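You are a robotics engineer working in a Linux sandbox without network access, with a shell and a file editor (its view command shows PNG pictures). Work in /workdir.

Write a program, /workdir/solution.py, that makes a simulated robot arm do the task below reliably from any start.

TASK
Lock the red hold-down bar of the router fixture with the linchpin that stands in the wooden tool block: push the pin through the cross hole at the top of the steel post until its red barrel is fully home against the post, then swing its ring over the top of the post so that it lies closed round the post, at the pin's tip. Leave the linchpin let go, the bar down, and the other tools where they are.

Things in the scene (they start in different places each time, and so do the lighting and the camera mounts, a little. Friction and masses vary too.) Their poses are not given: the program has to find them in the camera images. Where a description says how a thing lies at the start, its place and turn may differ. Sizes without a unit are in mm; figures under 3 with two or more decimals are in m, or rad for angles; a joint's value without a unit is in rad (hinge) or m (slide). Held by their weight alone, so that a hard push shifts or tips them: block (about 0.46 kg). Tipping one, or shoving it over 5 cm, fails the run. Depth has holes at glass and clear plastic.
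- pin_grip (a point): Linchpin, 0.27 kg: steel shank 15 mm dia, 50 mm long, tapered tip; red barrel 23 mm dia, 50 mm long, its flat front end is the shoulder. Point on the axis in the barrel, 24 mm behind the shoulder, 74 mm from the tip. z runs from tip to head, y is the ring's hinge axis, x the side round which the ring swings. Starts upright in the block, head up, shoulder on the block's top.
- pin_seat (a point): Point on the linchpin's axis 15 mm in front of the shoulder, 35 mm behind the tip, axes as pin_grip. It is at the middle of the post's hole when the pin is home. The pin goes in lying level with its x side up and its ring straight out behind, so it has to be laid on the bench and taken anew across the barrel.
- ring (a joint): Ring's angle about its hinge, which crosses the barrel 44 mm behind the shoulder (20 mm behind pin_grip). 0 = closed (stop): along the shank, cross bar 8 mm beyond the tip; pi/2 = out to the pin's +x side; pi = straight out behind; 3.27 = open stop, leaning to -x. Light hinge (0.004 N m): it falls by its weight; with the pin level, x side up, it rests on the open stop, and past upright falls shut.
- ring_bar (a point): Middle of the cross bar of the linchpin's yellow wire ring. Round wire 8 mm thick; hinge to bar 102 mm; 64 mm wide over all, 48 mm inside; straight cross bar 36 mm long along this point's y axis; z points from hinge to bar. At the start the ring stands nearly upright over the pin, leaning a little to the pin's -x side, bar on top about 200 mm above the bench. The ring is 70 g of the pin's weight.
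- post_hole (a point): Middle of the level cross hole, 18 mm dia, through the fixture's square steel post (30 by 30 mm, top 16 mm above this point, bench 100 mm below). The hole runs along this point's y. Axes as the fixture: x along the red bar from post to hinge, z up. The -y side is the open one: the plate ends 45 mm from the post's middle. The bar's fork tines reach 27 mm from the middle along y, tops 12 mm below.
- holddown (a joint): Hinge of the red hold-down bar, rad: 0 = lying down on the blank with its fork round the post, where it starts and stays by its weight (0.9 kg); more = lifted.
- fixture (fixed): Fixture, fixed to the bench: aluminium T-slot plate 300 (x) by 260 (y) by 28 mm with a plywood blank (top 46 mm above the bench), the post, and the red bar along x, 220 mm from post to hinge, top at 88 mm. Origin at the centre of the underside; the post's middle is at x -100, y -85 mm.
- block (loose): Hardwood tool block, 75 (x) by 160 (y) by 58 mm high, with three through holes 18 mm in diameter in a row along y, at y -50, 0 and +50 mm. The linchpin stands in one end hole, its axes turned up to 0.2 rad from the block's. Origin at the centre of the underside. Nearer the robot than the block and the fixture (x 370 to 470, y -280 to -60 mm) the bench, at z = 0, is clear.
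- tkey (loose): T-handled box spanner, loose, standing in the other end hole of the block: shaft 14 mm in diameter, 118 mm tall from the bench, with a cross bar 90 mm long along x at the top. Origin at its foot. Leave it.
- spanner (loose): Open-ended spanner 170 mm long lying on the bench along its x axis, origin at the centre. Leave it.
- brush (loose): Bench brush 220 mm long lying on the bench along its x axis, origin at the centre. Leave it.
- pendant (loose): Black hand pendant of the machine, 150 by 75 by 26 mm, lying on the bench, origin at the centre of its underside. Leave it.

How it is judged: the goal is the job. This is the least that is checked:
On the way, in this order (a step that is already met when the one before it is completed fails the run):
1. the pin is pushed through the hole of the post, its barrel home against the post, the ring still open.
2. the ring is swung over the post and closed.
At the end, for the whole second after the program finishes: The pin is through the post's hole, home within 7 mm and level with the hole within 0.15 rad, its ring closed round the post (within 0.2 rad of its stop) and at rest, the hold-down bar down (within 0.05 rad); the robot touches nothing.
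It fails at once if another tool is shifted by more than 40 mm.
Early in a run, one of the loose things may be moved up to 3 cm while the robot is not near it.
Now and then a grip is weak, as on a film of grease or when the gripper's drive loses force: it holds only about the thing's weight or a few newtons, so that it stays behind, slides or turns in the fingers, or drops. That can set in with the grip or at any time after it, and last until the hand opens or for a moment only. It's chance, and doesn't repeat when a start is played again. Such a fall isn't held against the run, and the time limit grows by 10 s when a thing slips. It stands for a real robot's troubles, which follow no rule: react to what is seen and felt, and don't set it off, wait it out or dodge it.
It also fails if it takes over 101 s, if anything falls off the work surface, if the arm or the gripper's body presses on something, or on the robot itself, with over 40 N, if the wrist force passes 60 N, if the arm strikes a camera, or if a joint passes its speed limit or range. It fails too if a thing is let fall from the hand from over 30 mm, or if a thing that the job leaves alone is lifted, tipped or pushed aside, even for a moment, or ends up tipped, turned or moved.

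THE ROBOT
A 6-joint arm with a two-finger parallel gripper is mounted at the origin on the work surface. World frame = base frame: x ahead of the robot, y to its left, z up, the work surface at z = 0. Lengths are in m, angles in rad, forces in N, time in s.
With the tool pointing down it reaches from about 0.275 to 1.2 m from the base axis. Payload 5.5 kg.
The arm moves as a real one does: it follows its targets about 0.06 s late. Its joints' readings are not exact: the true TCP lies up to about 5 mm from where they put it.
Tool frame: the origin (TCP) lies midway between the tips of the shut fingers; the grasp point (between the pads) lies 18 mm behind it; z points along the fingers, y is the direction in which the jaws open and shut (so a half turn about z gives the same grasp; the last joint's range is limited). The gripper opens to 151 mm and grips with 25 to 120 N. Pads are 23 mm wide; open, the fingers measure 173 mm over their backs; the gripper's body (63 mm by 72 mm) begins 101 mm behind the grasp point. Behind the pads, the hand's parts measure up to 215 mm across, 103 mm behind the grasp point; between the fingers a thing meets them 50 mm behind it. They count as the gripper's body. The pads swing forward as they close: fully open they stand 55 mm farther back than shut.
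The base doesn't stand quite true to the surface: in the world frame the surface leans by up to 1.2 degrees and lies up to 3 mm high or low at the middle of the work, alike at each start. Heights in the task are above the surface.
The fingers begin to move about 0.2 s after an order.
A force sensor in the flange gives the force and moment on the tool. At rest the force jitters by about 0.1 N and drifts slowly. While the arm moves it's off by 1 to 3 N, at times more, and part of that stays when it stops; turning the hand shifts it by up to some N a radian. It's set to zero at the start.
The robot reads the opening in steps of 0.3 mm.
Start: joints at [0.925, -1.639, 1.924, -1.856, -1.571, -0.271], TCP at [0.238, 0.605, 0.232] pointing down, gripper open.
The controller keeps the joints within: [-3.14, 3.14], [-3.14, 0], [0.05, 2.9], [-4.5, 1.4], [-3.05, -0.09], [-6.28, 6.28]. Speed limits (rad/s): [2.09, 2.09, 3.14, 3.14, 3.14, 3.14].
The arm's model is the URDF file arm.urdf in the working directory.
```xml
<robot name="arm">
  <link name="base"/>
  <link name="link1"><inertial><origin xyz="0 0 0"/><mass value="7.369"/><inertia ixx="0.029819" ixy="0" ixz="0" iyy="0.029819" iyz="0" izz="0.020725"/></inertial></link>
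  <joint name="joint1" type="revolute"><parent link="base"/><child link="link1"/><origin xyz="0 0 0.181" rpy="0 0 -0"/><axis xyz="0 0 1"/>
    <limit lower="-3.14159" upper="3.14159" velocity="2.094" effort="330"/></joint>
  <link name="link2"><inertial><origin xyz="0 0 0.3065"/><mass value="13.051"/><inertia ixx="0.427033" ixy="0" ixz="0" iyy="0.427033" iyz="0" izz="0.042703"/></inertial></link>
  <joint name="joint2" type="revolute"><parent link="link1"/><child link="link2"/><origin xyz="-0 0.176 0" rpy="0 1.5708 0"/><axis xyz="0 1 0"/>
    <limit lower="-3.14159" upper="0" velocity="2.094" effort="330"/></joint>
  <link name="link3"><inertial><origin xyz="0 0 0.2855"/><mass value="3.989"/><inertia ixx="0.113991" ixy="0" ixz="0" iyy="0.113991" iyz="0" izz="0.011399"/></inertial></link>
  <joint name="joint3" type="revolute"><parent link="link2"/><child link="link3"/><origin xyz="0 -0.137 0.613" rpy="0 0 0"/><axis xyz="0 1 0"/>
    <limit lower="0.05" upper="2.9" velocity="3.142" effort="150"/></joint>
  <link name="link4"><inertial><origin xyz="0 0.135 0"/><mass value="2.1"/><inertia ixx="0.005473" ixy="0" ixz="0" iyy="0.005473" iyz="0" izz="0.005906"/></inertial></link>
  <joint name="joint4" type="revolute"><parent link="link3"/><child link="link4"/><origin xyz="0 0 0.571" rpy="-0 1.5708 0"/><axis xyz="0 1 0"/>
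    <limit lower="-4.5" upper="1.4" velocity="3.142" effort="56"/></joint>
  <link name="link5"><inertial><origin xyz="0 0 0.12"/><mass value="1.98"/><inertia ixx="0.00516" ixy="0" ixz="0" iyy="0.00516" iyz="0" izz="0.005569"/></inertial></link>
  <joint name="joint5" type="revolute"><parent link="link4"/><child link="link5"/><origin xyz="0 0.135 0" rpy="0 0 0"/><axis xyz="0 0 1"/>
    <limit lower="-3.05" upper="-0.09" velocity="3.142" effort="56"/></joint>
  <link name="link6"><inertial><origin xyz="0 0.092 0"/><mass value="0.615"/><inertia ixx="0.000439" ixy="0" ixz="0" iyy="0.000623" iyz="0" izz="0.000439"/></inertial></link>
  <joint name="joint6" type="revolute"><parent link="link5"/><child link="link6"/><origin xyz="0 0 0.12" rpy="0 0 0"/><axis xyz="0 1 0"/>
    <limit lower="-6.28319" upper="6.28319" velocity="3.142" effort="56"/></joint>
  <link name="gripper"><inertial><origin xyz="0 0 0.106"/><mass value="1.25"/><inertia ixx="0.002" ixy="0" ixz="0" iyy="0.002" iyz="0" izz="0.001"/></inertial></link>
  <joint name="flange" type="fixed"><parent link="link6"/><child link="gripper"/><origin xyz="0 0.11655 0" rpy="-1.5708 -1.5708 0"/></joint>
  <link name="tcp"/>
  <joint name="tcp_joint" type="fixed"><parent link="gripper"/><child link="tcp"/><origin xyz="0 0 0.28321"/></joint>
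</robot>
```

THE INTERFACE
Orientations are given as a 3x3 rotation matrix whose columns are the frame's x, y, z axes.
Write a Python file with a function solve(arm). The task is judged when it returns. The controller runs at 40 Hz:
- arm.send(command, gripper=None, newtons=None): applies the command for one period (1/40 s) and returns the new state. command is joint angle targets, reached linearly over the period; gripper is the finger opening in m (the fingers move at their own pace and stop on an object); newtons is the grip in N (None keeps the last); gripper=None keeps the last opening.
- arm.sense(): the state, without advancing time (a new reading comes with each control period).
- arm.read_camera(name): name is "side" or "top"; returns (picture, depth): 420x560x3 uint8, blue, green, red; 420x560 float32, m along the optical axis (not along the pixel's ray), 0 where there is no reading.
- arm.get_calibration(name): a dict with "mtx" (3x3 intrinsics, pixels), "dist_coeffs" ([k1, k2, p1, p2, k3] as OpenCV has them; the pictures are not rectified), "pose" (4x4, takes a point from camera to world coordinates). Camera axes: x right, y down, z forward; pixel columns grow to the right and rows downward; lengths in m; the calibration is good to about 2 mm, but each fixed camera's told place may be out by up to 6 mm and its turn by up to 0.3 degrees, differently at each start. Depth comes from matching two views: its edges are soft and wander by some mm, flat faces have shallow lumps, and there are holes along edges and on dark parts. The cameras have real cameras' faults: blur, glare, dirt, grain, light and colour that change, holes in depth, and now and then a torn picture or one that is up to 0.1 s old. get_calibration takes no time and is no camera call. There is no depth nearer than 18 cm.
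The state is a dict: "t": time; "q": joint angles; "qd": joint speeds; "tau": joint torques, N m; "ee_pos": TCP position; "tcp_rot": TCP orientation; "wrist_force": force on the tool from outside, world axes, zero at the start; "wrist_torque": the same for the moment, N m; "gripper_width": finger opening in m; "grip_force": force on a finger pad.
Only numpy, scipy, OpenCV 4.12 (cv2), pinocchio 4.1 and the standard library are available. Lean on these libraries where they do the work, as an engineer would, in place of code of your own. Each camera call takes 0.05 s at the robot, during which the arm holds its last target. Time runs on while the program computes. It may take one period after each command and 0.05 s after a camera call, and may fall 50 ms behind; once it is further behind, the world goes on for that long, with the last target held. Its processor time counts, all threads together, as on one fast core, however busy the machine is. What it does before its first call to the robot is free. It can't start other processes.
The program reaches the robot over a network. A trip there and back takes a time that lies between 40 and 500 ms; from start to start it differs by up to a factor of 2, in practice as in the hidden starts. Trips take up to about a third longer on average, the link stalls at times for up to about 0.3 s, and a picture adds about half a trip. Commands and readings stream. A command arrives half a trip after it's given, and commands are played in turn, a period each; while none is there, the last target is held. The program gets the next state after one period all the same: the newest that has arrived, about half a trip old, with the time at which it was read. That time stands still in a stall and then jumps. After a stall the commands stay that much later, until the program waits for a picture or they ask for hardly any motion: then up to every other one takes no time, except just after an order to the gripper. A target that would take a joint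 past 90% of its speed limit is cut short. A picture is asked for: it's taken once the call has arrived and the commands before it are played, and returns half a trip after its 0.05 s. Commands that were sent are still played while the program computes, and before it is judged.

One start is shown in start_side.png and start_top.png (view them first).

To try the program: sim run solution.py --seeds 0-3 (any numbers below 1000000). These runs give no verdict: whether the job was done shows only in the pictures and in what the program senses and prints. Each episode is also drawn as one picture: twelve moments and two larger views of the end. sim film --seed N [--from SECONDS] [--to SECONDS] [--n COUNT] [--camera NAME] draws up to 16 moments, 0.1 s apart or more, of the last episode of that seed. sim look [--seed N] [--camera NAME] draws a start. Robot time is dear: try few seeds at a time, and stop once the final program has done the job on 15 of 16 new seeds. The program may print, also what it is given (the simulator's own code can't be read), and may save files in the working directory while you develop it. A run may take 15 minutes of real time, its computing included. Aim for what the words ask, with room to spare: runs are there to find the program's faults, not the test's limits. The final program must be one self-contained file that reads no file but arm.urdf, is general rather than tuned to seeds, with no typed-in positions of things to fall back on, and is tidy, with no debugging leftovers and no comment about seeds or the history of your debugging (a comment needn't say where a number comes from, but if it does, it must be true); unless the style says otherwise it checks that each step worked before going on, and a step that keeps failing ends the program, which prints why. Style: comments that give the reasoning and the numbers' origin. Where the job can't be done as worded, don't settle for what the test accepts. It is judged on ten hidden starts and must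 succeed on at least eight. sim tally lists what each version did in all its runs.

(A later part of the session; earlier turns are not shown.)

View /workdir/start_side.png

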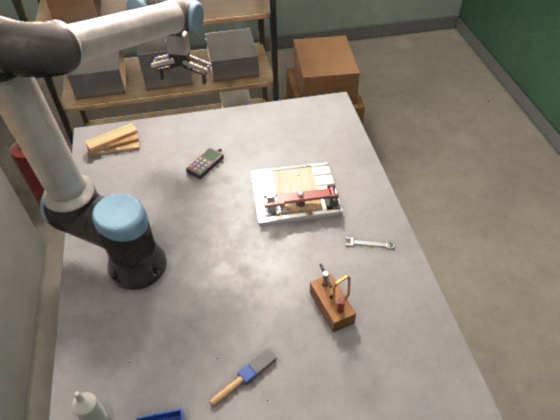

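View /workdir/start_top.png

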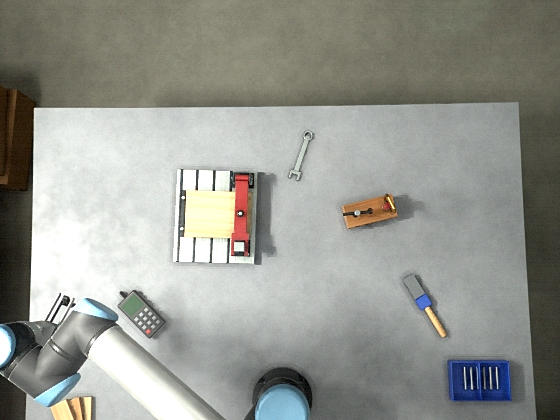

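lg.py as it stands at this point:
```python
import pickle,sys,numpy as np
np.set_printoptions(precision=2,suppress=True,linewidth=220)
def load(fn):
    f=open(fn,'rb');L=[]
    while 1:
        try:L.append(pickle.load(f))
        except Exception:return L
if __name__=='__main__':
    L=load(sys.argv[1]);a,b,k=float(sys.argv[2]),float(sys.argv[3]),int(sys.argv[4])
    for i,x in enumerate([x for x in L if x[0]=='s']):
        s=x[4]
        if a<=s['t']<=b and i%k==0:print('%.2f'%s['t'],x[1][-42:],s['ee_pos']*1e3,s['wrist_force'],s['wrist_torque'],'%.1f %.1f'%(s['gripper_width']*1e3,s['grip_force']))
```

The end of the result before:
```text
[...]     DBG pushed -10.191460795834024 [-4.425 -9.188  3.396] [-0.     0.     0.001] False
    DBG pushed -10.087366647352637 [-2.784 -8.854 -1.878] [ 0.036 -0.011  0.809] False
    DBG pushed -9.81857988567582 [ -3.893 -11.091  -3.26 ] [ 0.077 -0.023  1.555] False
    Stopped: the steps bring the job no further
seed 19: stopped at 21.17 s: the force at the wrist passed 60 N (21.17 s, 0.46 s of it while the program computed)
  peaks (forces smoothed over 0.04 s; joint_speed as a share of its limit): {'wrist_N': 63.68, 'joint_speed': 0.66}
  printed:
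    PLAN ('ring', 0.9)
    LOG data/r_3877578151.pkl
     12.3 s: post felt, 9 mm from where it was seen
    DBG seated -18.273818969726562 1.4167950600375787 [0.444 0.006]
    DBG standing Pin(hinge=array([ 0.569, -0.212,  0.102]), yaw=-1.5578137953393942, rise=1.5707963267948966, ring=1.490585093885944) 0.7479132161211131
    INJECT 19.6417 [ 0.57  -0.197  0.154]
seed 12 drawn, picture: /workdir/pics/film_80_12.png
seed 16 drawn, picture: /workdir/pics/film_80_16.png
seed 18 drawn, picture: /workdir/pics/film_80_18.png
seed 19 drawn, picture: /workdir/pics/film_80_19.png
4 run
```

```bash
cd /workdir && python3 lg.py data/r_3877578151.pkl 18.3 22 2; echo; python3 lg.py data/r_3877519925.pkl 46.8 70 6; sim film --seed 19 --from 19 --to 21.2 --n 12 --camera side
```

View /workdir/pics/film_80_18.png

```text
18.34 advance/draw_and_lay/move/follow/step [ 570.37 -214.24  219.58] [-0.97  0.68  0.86] [-1.57 -0.02 -0.  ] 94.0 0.0
18.38 advance/draw_and_lay/move/follow/step [ 570.22 -211.31  208.66] [0.2  1.15 0.08] [-1.58 -0.02 -0.  ] 94.0 0.0
18.44 advance/draw_and_lay/move/follow/step [ 569.99 -207.23  193.53] [ 0.95  0.79 -0.83] [-1.63 -0.02 -0.  ] 94.0 0.0
18.49 advance/draw_and_lay/move/follow/step [ 569.77 -204.    181.59] [ 0.55  0.91 -1.17] [-1.66 -0.01 -0.  ] 94.0 0.0
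18.54 advance/draw_and_lay/move/follow/step [ 569.57 -201.21  171.34] [-1.09 -0.06 -1.29] [-1.67 -0.02 -0.02] 94.0 0.0
18.59 advance/draw_and_lay/move/follow/step [ 569.41 -199.    163.32] [ 0.63 -0.03 -1.13] [-1.69 -0.02  0.  ] 94.0 0.0
18.64 solve/run/advance/draw_and_lay/settle [ 569.32 -197.5   157.77] [ 0.23  0.81 -1.35] [-1.69 -0.01  0.  ] 94.0 0.0
18.68 solve/run/advance/draw_and_lay/settle [ 569.32 -196.8   155.04] [-0.01  0.96 -1.46] [-1.67 -0.02 -0.  ] 94.0 0.0
18.73 solve/run/advance/draw_and_lay/settle [ 569.34 -196.44  153.56] [-0.19  0.34 -0.37] [-1.63 -0.02  0.01] 94.0 0.0
18.79 solve/run/advance/draw_and_lay/grip [ 569.47 -196.5   153.32] [-0.84  0.43  0.27] [-1.61 -0.02 -0.  ] 94.0 0.0
18.83 solve/run/advance/draw_and_lay/grip [ 569.57 -196.6   153.42] [-0.34  0.08  0.36] [-1.61 -0.02 -0.01] 94.0 0.0
18.89 solve/run/advance/draw_and_lay/grip [ 569.64 -196.71  153.53] [-0.46  0.39  0.64] [-1.59 -0.03 -0.  ] 94.0 0.0
18.94 solve/run/advance/draw_and_lay/grip [ 569.66 -196.73  153.58] [-0.39  0.31  0.41] [-1.6  -0.02 -0.01] 94.0 0.0
18.99 solve/run/advance/draw_and_lay/grip [ 569.65 -196.75  153.59] [-0.56  0.47  0.14] [-1.59 -0.02 -0.  ] 94.0 0.0
19.03 solve/run/advance/draw_and_lay/grip [ 569.65 -196.74  153.59] [-0.37  0.36  0.2 ] [-1.6  -0.02 -0.01] 94.0 0.0
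19.08 solve/run/advance/draw_and_lay/grip [ 569.66 -196.75  153.6 ] [-0.41  0.39  0.45] [-1.59 -0.02  0.01] 94.0 0.0
19.13 solve/run/advance/draw_and_lay/grip [ 569.67 -196.74  153.61] [-0.33  0.61  0.15] [-1.6  -0.02 -0.01] 90.2 0.0
19.19 solve/run/advance/draw_and_lay/grip [ 569.66 -196.76  153.6 ] [-0.49  0.67  0.12] [-1.61 -0.03 -0.  ] 80.9 0.0
19.23 solve/run/advance/draw_and_lay/grip [ 569.66 -196.75  153.6 ] [-0.51  0.34 -0.05] [-1.61 -0.02 -0.01] 74.2 0.0
19.28 solve/run/advance/draw_and_lay/grip [ 569.67 -196.73  153.59] [-0.51  0.52  0.16] [-1.59 -0.02 -0.01] 66.4 0.0
19.34 solve/run/advance/draw_and_lay/grip [ 569.8  -196.8   153.89] [-1.72  0.74  5.97] [-0.53  0.52  0.23] 62.1 41.6
19.39 solve/run/advance/draw_and_lay/grip [ 569.79 -196.84  153.9 ] [-1.6   0.98  5.71] [-0.5   0.44  0.19] 62.1 41.6
19.43 solve/run/advance/draw_and_lay/grip [ 569.79 -196.85  153.89] [-1.64  0.59  5.72] [-0.51  0.45  0.21] 62.1 41.6
19.49 solve/run/advance/draw_and_lay/grip [ 569.79 -196.84  153.91] [-1.53  0.85  5.64] [-0.51  0.45  0.19] 62.1 41.6
19.54 dvance/draw_and_lay/carry_ring/follow/step [ 569.79 -196.84  153.91] [-1.75  0.73  5.47] [-0.51  0.44  0.19] 62.1 41.6
19.59 dvance/draw_and_lay/carry_ring/follow/step [ 569.79 -196.84  153.9 ] [-1.46  0.77  5.63] [-0.51  0.44  0.19] 62.1 41.6
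19.64 dvance/draw_and_lay/carry_ring/follow/step [ 569.78 -196.82  153.89] [-1.43  0.91  5.49] [-0.52  0.44  0.2 ] 62.1 41.6
19.68 dvance/draw_and_lay/carry_ring/follow/step [ 569.76 -196.83  153.96] [-1.05  0.89  3.2 ] [-1.    0.26  0.12] 62.1 42.0
19.74 dvance/draw_and_lay/carry_ring/follow/step [ 569.52 -196.65  154.9 ] [-0.03 -0.11 -4.34] [-2.31 -0.02  0.01] 62.1 43.2
19.79 dvance/draw_and_lay/carry_ring/follow/step [ 569.34 -196.43  157.69] [-0.4  -0.54 -4.98] [-2.23 -0.01  0.02] 62.1 43.2
19.83 solve/run/advance/draw_and_lay/settle [ 569.37 -196.42  161.17] [ 0.27 -0.19 -2.9 ] [-2.12 -0.03  0.01] 62.1 43.2
19.88 solve/run/advance/draw_and_lay/settle [ 569.57 -196.56  165.28] [ 0.34  0.08 -0.47] [-1.99 -0.04  0.  ] 62.1 43.2
19.94 solve/run/advance/draw_and_lay/settle [ 569.81 -196.77  168.1 ] [-0.13  0.15 -1.06] [-1.98 -0.06 -0.01] 62.1 43.2
19.98 solve/run/advance/draw_and_lay/settle [ 569.82 -196.79  168.66] [-0.3  -0.11 -2.  ] [-1.98 -0.03 -0.  ] 62.6 27.4
20.04 dvance/draw_and_lay/carry_ring/follow/step [ 569.8  -196.71  168.69] [-0.42 -0.04 -0.42] [-1.59 -0.02 -0.01] 69.6 0.0
20.09 dvance/draw_and_lay/carry_ring/follow/step [ 569.74 -196.65  168.66] [-0.58 -0.03 -0.96] [-1.58 -0.02 -0.01] 70.2 0.0
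20.14 dvance/draw_and_lay/carry_ring/follow/step [ 569.72 -196.63  168.62] [-0.4   0.34 -0.72] [-1.59 -0.02  0.  ] 70.2 0.0
20.18 dvance/draw_and_lay/carry_ring/follow/step [ 569.72 -196.63  168.64] [-0.5   0.35 -1.1 ] [-1.6  -0.02  0.  ] 70.2 0.0
20.24 dvance/draw_and_lay/carry_ring/follow/step [ 569.62 -196.52  169.22] [-0.07  0.56 -1.72] [-1.67 -0.03 -0.01] 70.2 0.0
20.29 dvance/draw_and_lay/carry_ring/follow/step [ 569.55 -196.43  171.08] [-0.62  0.54 -1.91] [-1.72 -0.03 -0.  ] 70.2 0.0
20.34 dvance/draw_and_lay/carry_ring/follow/step [ 569.5  -196.32  174.85] [-0.27  1.52 -2.13] [-1.74 -0.04 -0.  ] 68.4 0.0
20.39 dvance/draw_and_lay/carry_ring/follow/step [ 569.47 -196.27  180.56] [-0.77  3.1  -3.82] [-1.98 -0.07 -0.02] 61.5 40.0
20.44 dvance/draw_and_lay/carry_ring/follow/step [ 569.43 -196.16  187.87] [ 0.18  0.86 -4.01] [-2.2  -0.01 -0.  ] 61.5 44.6
20.49 dvance/draw_and_lay/carry_ring/follow/step [ 569.52 -196.15  196.43] [ 1.    1.55 -3.04] [-2.16 -0.03  0.01] 61.5 44.6
20.53 dvance/draw_and_lay/carry_ring/follow/step [ 569.65 -196.19  203.93] [ 0.13  0.39 -4.1 ] [-2.11 -0.05 -0.01] 61.5 44.6
20.58 dvance/draw_and_lay/carry_ring/follow/step [ 569.77 -196.22  212.68] [-1.59  1.82 -3.25] [-2.04 -0.05 -0.01] 61.5 44.6
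20.64 dvance/draw_and_lay/carry_ring/follow/step [ 569.92 -196.27  221.56] [-0.64  1.11 -1.68] [-1.98 -0.04  0.01] 61.5 44.6
20.69 dvance/draw_and_lay/carry_ring/follow/step [ 570.01 -196.28  227.4 ] [-1.2   0.17 -2.4 ] [-1.93 -0.02  0.  ] 61.5 44.6
20.74 dvance/draw_and_lay/carry_ring/follow/step [ 570.09 -196.31  231.25] [-0.58 -0.39 -1.49] [-1.95 -0.04  0.  ] 61.5 44.6
20.79 dvance/draw_and_lay/carry_ring/follow/step [ 570.08 -196.29  233.17] [ 0.1   0.53 -1.48] [-1.99 -0.05 -0.01] 61.5 44.6
20.84 dvance/draw_and_lay/carry_ring/follow/step [ 570.01 -196.23  233.68] [-0.14  0.5  -2.73] [-2.07 -0.05 -0.01] 61.5 44.6
20.89 dvance/draw_and_lay/carry_ring/follow/step [ 569.64 -196.18  233.48] [ 0.78  0.27 -2.37] [-2.13 -0.17 -0.08] 61.5 44.6
20.94 dvance/draw_and_lay/carry_ring/follow/step [ 568.16 -196.17  232.77] [ 1.67 -0.87 -2.81] [-2.16 -0.33 -0.16] 61.5 44.7
20.98 dvance/draw_and_lay/carry_ring/follow/step [ 565.29 -196.13  231.56] [ 1.55 -1.14 -2.57] [-2.22 -0.49 -0.25] 61.5 44.7
21.04 dvance/draw_and_lay/carry_ring/follow/step [ 558.23 -196.05  228.89] [ 2.85 -1.94 -2.2 ] [-2.11 -0.47 -0.21] 61.5 44.7
21.09 run/advance/draw_and_lay/carry_ring/follow [ 549.85 -195.71  226.32] [10.09  4.7  45.92] [ 8.5  -3.92 -1.2 ] 61.5 47.9

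46.87 run/advance/insert/push_home/step [380.75  75.12  93.42] [ 6.17 -3.25 -2.6 ] [ 0.02 -0.04 -0.19] 17.7 71.7
47.02 run/advance/insert/push_home/step [381.25  76.85  93.38] [ 5.44 -3.05 -2.59] [ 0.02 -0.05 -0.16] 17.7 71.7
47.17 run/advance/insert/push_home/step [381.8   78.66  93.38] [ 5.29 -3.33 -2.34] [ 0.02 -0.05 -0.18] 17.7 71.7
47.32 run/advance/insert/push_home/step [382.29  80.29  93.37] [ 5.32 -3.08 -2.33] [ 0.01 -0.04 -0.18] 17.7 71.7
47.48 run/advance/insert/push_home/step [382.83  82.12  93.35] [ 5.35 -3.33 -2.89] [ 0.02 -0.03 -0.17] 17.7 71.7
47.62 run/advance/insert/push_home/step [383.35  83.84  93.34] [ 5.6  -2.78 -2.4 ] [ 0.03 -0.05 -0.16] 17.7 71.7
47.77 run/advance/insert/push_home/step [384.06  85.51  93.51] [ 5.64 -2.53 -0.21] [ 0.01 -0.03 -0.16] 25.8 0.0
47.92 run/advance/insert/push_home/step [384.6   87.23  93.54] [ 5.87 -3.61  0.02] [ 0.   -0.02 -0.19] 25.8 0.0
48.07 run/advance/insert/push_home/step [385.21  88.5   93.76] [ -2.57 -11.04  15.08] [-2.76  3.28  0.03] 16.8 67.9
48.23 run/advance/insert/push_home/open_to [385.47  88.86  94.04] [ -4.21 -12.63  12.45] [-3.99  3.68  0.04] 16.5 73.4
48.38 run/advance/insert/push_home/open_to [385.28  88.3   94.08] [2.87 1.68 9.55] [ 2.    1.02 -0.02] 16.5 73.0
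48.52 run/advance/insert/push_home/open_to [384.84  88.1   93.59] [ 5.17 -3.15  0.03] [-0.01 -0.03 -0.18] 30.7 0.0
48.67 push_home/shift/move/follow/step [384.85  88.09  93.58] [ 5.56 -3.09  0.11] [ 0.   -0.03 -0.18] 40.0 0.0
48.83 push_home/shift/move/follow/step [384.35  88.23  96.82] [ 5.03 -3.2  -3.46] [ 0.01 -0.   -0.16] 40.0 0.0
48.98 push_home/shift/move/follow/step [384.71  88.35 124.92] [ 5.67 -3.66  0.25] [-0.02 -0.02 -0.18] 40.0 0.0
49.12 advance/look_from_above/move/follow/step [385.81  88.26 143.97] [ 6.22 -2.7   1.  ] [-0.01 -0.04 -0.18] 40.0 0.0
49.27 advance/look_from_above/move/follow/step [384.71  88.57 153.93] [ 5.51 -2.74 -1.31] [ 0.    0.03 -0.17] 40.0 0.0
49.42 advance/look_from_above/move/follow/step [385.55  88.71 164.08] [ 5.95 -3.25 -0.92] [-0.14 -0.04 -0.14] 40.0 0.0
49.58 advance/look_from_above/move/follow/step [383.3  102.52 169.55] [ 6.61 -5.87 -0.55] [-0.53 -0.13 -0.16] 40.0 0.0
49.73 advance/look_from_above/move/follow/step [373.41 151.14 190.9 ] [ 6.35 -4.3  -0.98] [-0.38 -0.33 -0.16] 40.0 0.0
49.81 advance/look_from_above/move/follow/step [360.48 190.9  208.56] [ 7.98 -3.77 -0.74] [-0.11 -0.32 -0.19] 40.0 0.0
50.02 advance/look_from_above/move/follow/step [321.81 266.87 244.68] [ 9.47 -7.77 -5.17] [-0.95 -0.69 -0.18] 40.0 0.0
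50.17 advance/look_from_above/move/follow/step [290.37 310.33 269.07] [ 3.77 -0.06  1.14] [ 0.46  0.27 -0.19] 40.0 0.0
51.83 advance/push_further/move/follow/step [271.34 331.83 282.53] [ 6.34 -3.28  0.43] [ 0.01 -0.04 -0.19] 40.0 0.0
51.98 advance/push_further/move/follow/step [273.96 329.14 280.86] [ 4.82 -1.28  1.3 ] [ 0.29  0.22 -0.16] 40.0 0.0
52.13 advance/push_further/move/follow/step [292.71 307.43 267.24] [4.23 0.48 1.31] [ 0.43  0.24 -0.14] 40.0 0.0
52.28 advance/push_further/move/follow/step [328.56 255.8  238.8 ] [ 6.14 -1.17  0.79] [ 0.3  -0.05 -0.15] 40.0 0.0
52.42 advance/push_further/move/follow/step [361.3  187.23 206.09] [ 5.11 -3.73  1.16] [-0.19 -0.28 -0.16] 40.0 0.0
52.58 advance/push_further/move/follow/step [379.26 122.41 177.18] [ 6.26 -5.05 -1.28] [-0.58 -0.19 -0.14] 40.0 0.0
52.73 advance/push_further/move/follow/step [383.79  90.28 162.65] [ 6.11 -5.15 -1.16] [-0.61 -0.04 -0.14] 40.0 0.0
52.88 advance/push_further/move/follow/step [384.38  85.73 160.68] [ 5.41 -3.1   0.28] [-0.16  0.02 -0.17] 40.0 0.0
53.03 advance/push_further/move/follow/step [384.62  85.84 156.59] [ 5.46 -2.25  1.16] [-0.13  0.01 -0.14] 40.0 0.0
53.18 advance/push_further/move/follow/step [384.57  85.78 141.74] [ 4.41 -2.16  1.55] [-0.13  0.02 -0.16] 40.0 0.0
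53.33 advance/push_further/move/follow/step [384.29  85.69 120.22] [ 5.35 -2.23  1.1 ] [-0.14  0.04 -0.13] 40.0 0.0
53.48 advance/push_further/move/follow/step [383.96  85.63 101.39] [ 5.84 -2.86 -1.37] [-0.16  0.04 -0.16] 40.0 0.0
53.63 solve/run/advance/push_further/grip [383.83  85.6   92.56] [ 4.99 -2.62 -0.07] [-0.14  0.03 -0.16] 40.0 0.0
53.78 solve/run/advance/push_further/grip [384.02  85.55  91.83] [ 5.87 -3.41  0.46] [-0.13 -0.01 -0.18] 40.0 0.0
53.93 solve/run/advance/push_further/grip [384.1   85.52  91.93] [ 5.76 -3.31  0.66] [-0.14 -0.   -0.18] 32.5 0.0
54.08 solve/run/advance/push_further/grip [384.3   85.39  92.25] [ 0.83 -3.99  9.39] [-0.05  1.77  0.11] 16.8 73.4
54.23 advance/push_further/move/follow/step [384.26  85.42  92.2 ] [ 4.43 -2.98 -1.15] [-0.14  0.4  -0.1 ] 20.0 39.4
54.38 advance/push_further/move/follow/step [384.09  85.47  92.01] [ 4.34 -4.63  1.81] [-0.43  0.37 -0.13] 21.2 19.7
54.53 run/advance/push_further/push_home/settle [383.83  85.    93.5 ] [ 5.36 -1.65 -0.63] [ 0.14  0.11 -0.14] 21.2 18.9
54.68 run/advance/push_further/push_home/wrench [383.9   85.18  94.01] [ 5.69 -3.38 -0.49] [-0.08  0.   -0.17] 21.2 21.4
54.83 run/advance/push_further/push_home/step [383.88  85.15  94.  ] [ 5.91 -2.4  -0.42] [ 0.27  0.01 -0.16] 21.2 21.5
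54.98 run/advance/push_further/push_home/step [384.13  85.88  94.  ] [ 4.69 -5.    0.57] [-0.71  0.42 -0.16] 21.2 21.6
55.12 run/advance/push_further/push_home/step [384.65  87.47  94.03] [ 4.11 -5.18  0.55] [-0.72  0.47 -0.16] 21.2 21.7
55.27 run/advance/push_further/push_home/step [385.15  89.2   94.01] [ 3.97 -4.94 -0.19] [-0.71  0.47 -0.15] 21.2 21.8
55.43 run/advance/push_further/push_home/step [385.66  90.94  93.99] [ 3.7  -5.85  0.55] [-0.74  0.47 -0.16] 21.2 21.9
55.58 run/advance/push_further/push_home/step [386.18  92.65  93.98] [ 3.63 -5.88  0.43] [-0.73  0.46 -0.16] 21.2 22.1
55.73 run/advance/push_further/push_home/step [386.68  94.32  93.97] [ 3.99 -5.61  1.05] [-0.74  0.43 -0.16] 21.2 22.2
55.88 run/advance/push_further/push_home/step [387.2   96.02  93.96] [ 3.88 -4.94  0.81] [-0.75  0.45 -0.15] 21.2 22.3
56.03 run/advance/push_further/push_home/step [387.7   97.74  93.93] [ 4.42 -5.12  0.49] [-0.72  0.43 -0.15] 21.2 22.0
56.18 run/advance/push_further/push_home/step [388.23  99.46  93.92] [ 4.08 -5.05  0.56] [-0.72  0.41 -0.17] 21.2 21.6
56.33 run/advance/push_further/push_home/step [388.73 101.12  93.93] [ 3.8  -4.68  0.74] [-0.72  0.38 -0.15] 21.2 21.2
56.48 run/advance/push_further/push_home/step [389.2  102.72  93.9 ] [ 4.78 -5.62  0.52] [-0.72  0.35 -0.17] 21.2 20.8
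56.63 run/advance/push_further/push_home/open_to [389.73 104.48  93.88] [ 4.86 -5.77  0.96] [-0.71  0.31 -0.17] 21.2 20.2
56.78 run/advance/push_further/push_home/open_to [389.6  104.14  93.9 ] [ 5.49 -3.17 -1.11] [ 0.2  -0.09 -0.18] 20.6 26.2
56.92 run/advance/push_further/push_home/open_to [389.37 103.54  93.82] [ 5.71 -2.66 -1.86] [ 0.33 -0.21 -0.18] 20.6 26.2
57.08 push_home/shift/move/follow/step [389.47 103.47  93.93] [ 5.4  -3.51 -0.17] [ 0.01 -0.02 -0.18] 39.7 0.0
57.23 push_home/shift/move/follow/step [389.44 103.47  93.97] [ 5.79 -3.64 -0.26] [ 0.01 -0.06 -0.18] 40.0 0.0
57.38 push_home/shift/move/follow/step [388.77 103.7  108.48] [ 6.21 -3.05 -2.23] [ 0.   -0.   -0.17] 40.0 0.0
57.53 advance/look_from_above/move/follow/step [390.14 103.69 139.1 ] [ 5.32 -3.02  2.84] [ 0.   -0.03 -0.16] 40.0 0.0
57.68 advance/look_from_above/move/follow/step [389.68 103.82 146.2 ] [ 4.77 -3.81 -2.99] [ 0.01 -0.01 -0.18] 40.0 0.0
57.83 advance/look_from_above/move/follow/step [390.08 103.86 162.14] [ 5.58 -3.24  2.05] [-0.01 -0.03 -0.18] 40.0 0.0
57.98 advance/look_from_above/move/follow/step [389.18 107.51 165.16] [ 5.14 -4.96 -1.96] [-0.4  -0.09 -0.16] 40.0 0.0
58.13 advance/look_from_above/move/follow/step [382.48 137.82 179.1 ] [ 6.82 -5.1  -2.06] [-0.51 -0.25 -0.16] 40.0 0.0
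58.27 advance/look_from_above/move/follow/step [362.59 197.04 207.13] [ 8.15 -3.64  0.59] [-0.14 -0.35 -0.19] 40.0 0.0
58.43 advance/look_from_above/move/follow/step [322.44 270.39 244.69] [ 6.94 -0.32  0.67] [ 0.37  0.04 -0.23] 40.0 0.0
58.58 advance/look_from_above/move/follow/step [288.38 314.02 270.75] [ 2.27 -1.    2.01] [ 0.49  0.32 -0.18] 40.0 0.0
60.17 advance/push_further/move/follow/step [271.35 331.82 282.53] [ 5.44 -3.19  0.03] [ 0.   -0.03 -0.17] 40.0 0.0
60.33 advance/push_further/move/follow/step [271.87 331.31 282.23] [ 4.78 -1.88  0.13] [ 0.15  0.11 -0.16] 40.0 0.0
60.48 advance/push_further/move/follow/step [280.77 321.38 275.62] [ 3.7  -0.89  1.13] [ 0.35  0.24 -0.15] 40.0 0.0
60.62 advance/push_further/move/follow/step [305.33 290.62 257.09] [ 4.39 -1.71  1.1 ] [ 0.35  0.14 -0.15] 40.0 0.0
60.77 advance/push_further/move/follow/step [337.99 238.12 229.27] [ 6.33 -0.97  1.04] [ 0.1  -0.09 -0.14] 40.0 0.0
60.92 advance/push_further/move/follow/step [367.6  166.79 195.84] [ 6.6  -4.9  -0.17] [-0.41 -0.17 -0.15] 40.0 0.0
61.08 advance/push_further/move/follow/step [380.16 112.58 171.43] [ 7.31 -3.69 -0.36] [-0.73 -0.08 -0.15] 40.0 0.0
61.22 advance/push_further/move/follow/step [383.29  87.83 160.2 ] [ 5.99 -4.51 -1.59] [-0.7   0.05 -0.14] 40.0 0.0
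61.37 advance/push_further/move/follow/step [383.77  83.72 158.38] [ 5.38 -2.79  0.25] [-0.31  0.09 -0.16] 40.0 0.0
61.52 advance/push_further/move/follow/step [384.02  83.78 154.26] [ 5.83 -2.6   0.77] [-0.28  0.08 -0.17] 40.0 0.0
61.67 advance/push_further/move/follow/step [383.96  83.73 140.45] [ 6.24 -2.13  1.46] [-0.28  0.05 -0.15] 40.0 0.0
61.83 advance/push_further/move/follow/step [383.68  83.65 117.86] [ 5.59 -4.12 -0.17] [-0.28  0.07 -0.18] 40.0 0.0
61.98 advance/push_further/move/follow/step [383.34  83.62  99.02] [ 5.58 -3.39  0.53] [-0.3   0.06 -0.15] 40.0 0.0
62.12 solve/run/advance/push_further/grip [383.21  83.59  90.2 ] [ 5.57 -2.6  -0.31] [-0.29  0.07 -0.16] 40.0 0.0
62.27 solve/run/advance/push_further/grip [383.39  83.51  89.45] [ 5.71 -3.05  0.77] [-0.29  0.04 -0.17] 40.0 0.0
62.42 solve/run/advance/push_further/grip [383.47  83.5   89.56] [ 5.8  -2.4   0.98] [-0.27  0.05 -0.16] 32.5 0.0
62.58 solve/run/advance/push_further/grip [383.65  83.35  89.86] [ 1.26 -3.51  9.  ] [-0.22  1.6   0.17] 16.8 73.6
62.73 advance/push_further/move/follow/step [383.65  83.35  89.89] [ 1.37 -3.48  8.67] [-0.24  1.58  0.17] 16.8 73.6
62.88 advance/push_further/move/follow/step [383.61  83.37  89.88] [ 1.69 -4.17  8.47] [-0.31  1.56  0.16] 16.8 73.6
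63.02 advance/push_further/move/follow/step [383.43  82.95  91.34] [ 4.91 -1.96  3.46] [ 0.47  0.38 -0.08] 16.8 73.1
63.17 run/advance/push_further/push_home/settle [383.44  82.71  94.17] [ 5.91 -2.68  1.16] [-0.01  0.13 -0.17] 16.8 72.8
63.33 run/advance/push_further/push_home/wrench [383.4   82.73  94.25] [ 5.72 -2.58  1.63] [ 0.3  -0.07 -0.17] 16.8 72.8
63.48 run/advance/push_further/push_home/step [383.39  82.68  94.23] [ 5.88 -2.08  1.7 ] [ 0.56 -0.06 -0.16] 16.8 72.8
63.62 run/advance/push_further/push_home/step [383.71  83.71  94.24] [ 3.88 -4.5   3.04] [-0.26  0.34 -0.16] 16.8 73.0
63.77 run/advance/push_further/push_home/step [384.27  85.42  94.28] [ 4.08 -4.29  3.14] [-0.3   0.5  -0.14] 16.8 73.0
63.92 push_further/push_home/move/follow/step [384.63  86.48  94.31] [ -2.21 -16.31   7.33] [-4.97  2.67 -0.07] 16.8 73.6
64.08 push_further/push_home/move/follow/step [384.45  85.97  94.34] [ 3.49 -4.19  3.44] [-0.04  0.44 -0.13] 16.8 73.1
64.22 run/advance/push_further/push_home/settle [383.59  84.01  94.84] [ 5.32 -2.84 -2.07] [ 0.   -0.04 -0.15] 16.8 72.3
64.38 run/advance/push_further/push_home/step [383.27  83.51  94.86] [ 4.93 -2.93 -2.14] [ 0.03 -0.06 -0.15] 16.8 72.3
64.53 run/advance/push_further/push_home/step [383.55  84.44  94.86] [ 4.92 -3.17 -2.09] [ 0.   -0.04 -0.17] 16.8 72.3
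64.67 run/advance/push_further/push_home/step [384.07  86.05  94.87] [ 4.64 -3.68 -2.13] [-0.03 -0.02 -0.18] 16.8 72.4
64.82 push_further/push_home/move/follow/step [384.39  86.88  94.9 ] [ -1.36 -18.4    2.31] [-5.87  2.67 -0.1 ] 16.8 72.9
64.97 push_further/push_home/move/follow/step [384.07  86.03  94.93] [ 5.63 -2.85 -2.44] [ 0.11 -0.07 -0.17] 16.8 72.4
65.12 run/advance/push_further/push_home/settle [383.38  83.98  95.71] [ 5.22 -2.9  -1.97] [-0.05 -0.03 -0.14] 16.8 72.3
65.28 run/advance/push_further/push_home/step [383.31  83.72  95.78] [ 5.4  -2.28 -1.91] [ 0.03 -0.05 -0.15] 16.8 72.3
65.42 run/advance/push_further/push_home/step [383.67  84.94  95.79] [ 5.52 -2.65 -2.23] [ 0.02 -0.05 -0.16] 16.8 72.3
65.58 run/advance/push_further/push_home/step [384.18  86.54  95.78] [ 3.41 -6.55 -1.87] [-1.56  0.51 -0.14] 16.8 72.3
65.72 run/advance/push_further/push_home/open_to [384.49  87.44  95.76] [ -0.3  -18.39   0.6 ] [-6.01  2.33 -0.12] 16.8 72.6
65.88 run/advance/push_further/push_home/open_to [384.59  86.73  96.07] [ 5.31 -3.45  0.49] [ 0.14 -0.14 -0.19] 16.8 72.8
66.02 run/advance/push_further/push_home/open_to [384.33  86.45  95.9 ] [ 5.68 -3.1  -2.19] [ 0.01 -0.02 -0.18] 19.7 41.3
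66.17 push_home/shift/move/follow/step [384.34  86.44  95.94] [ 5.65 -2.57 -0.49] [ 0.   -0.   -0.16] 40.0 0.0
66.32 push_home/shift/move/follow/step [384.32  86.42  96.01] [ 5.88 -2.34 -0.86] [-0.01 -0.05 -0.16] 40.0 0.0
66.47 push_home/shift/move/follow/step [383.66  86.71 110.51] [ 4.63 -3.1  -2.43] [-0.01 -0.   -0.17] 40.0 0.0
66.62 advance/look_from_above/move/follow/step [385.02  86.63 141.13] [ 6.09 -2.37  1.76] [-0.01 -0.01 -0.17] 40.0 0.0
66.77 advance/look_from_above/move/follow/step [384.72  86.73 147.66] [ 6.11 -3.34 -3.13] [-0.01 -0.   -0.17] 40.0 0.0
66.92 advance/look_from_above/move/follow/step [384.85  86.81 161.89] [ 5.52 -2.83  2.37] [ 0.   -0.04 -0.15] 40.0 0.0
67.08 advance/look_from_above/move/follow/step [384.3   90.42 165.16] [ 6.16 -4.6  -1.75] [-0.4  -0.07 -0.17] 40.0 0.0
67.22 advance/look_from_above/move/follow/step [380.18 118.08 177.04] [ 5.7  -7.06 -1.57] [-0.61 -0.21 -0.15] 40.0 0.0
67.37 advance/look_from_above/move/follow/step [363.45 181.53 204.82] [ 7.24 -3.28 -0.34] [-0.18 -0.35 -0.16] 40.0 0.0
67.53 advance/look_from_above/move/follow/step [326.32 259.57 241.42] [ 5.96 -2.05  1.73] [ 0.36 -0.04 -0.18] 40.0 0.0
67.67 advance/look_from_above/move/follow/step [291.86 308.49 268.15] [3.85 0.47 0.94] [ 0.53  0.29 -0.17] 40.0 0.0
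69.25 advance/push_further/move/follow/step [271.34 331.82 282.53] [ 6.47 -3.61  0.37] [ 0.01 -0.03 -0.2 ] 40.0 0.0
69.40 advance/push_further/move/follow/step [271.61 331.57 282.38] [ 5.46 -2.89  0.24] [ 0.13  0.08 -0.19] 40.0 0.0
69.55 advance/push_further/move/follow/step [279.65 322.85 276.76] [ 4.19 -0.97  0.75] [ 0.39  0.28 -0.14] 40.0 0.0
69.70 advance/push_further/move/follow/step [307.34 288.25 256.09] [ 4.57 -0.8   0.02] [ 0.42  0.18 -0.14] 40.0 0.0
69.84 advance/push_further/move/follow/step [343.36 228.74 225.4 ] [ 8.11 -0.78  1.76] [ 0.12 -0.16 -0.18] 40.0 0.0
69.99 advance/push_further/move/follow/step [371.55 155.59 191.82] [ 5.91 -4.53 -1.38] [-0.49 -0.26 -0.16] 40.0 0.0
picture: /workdir/pics/part_4_19.png
```

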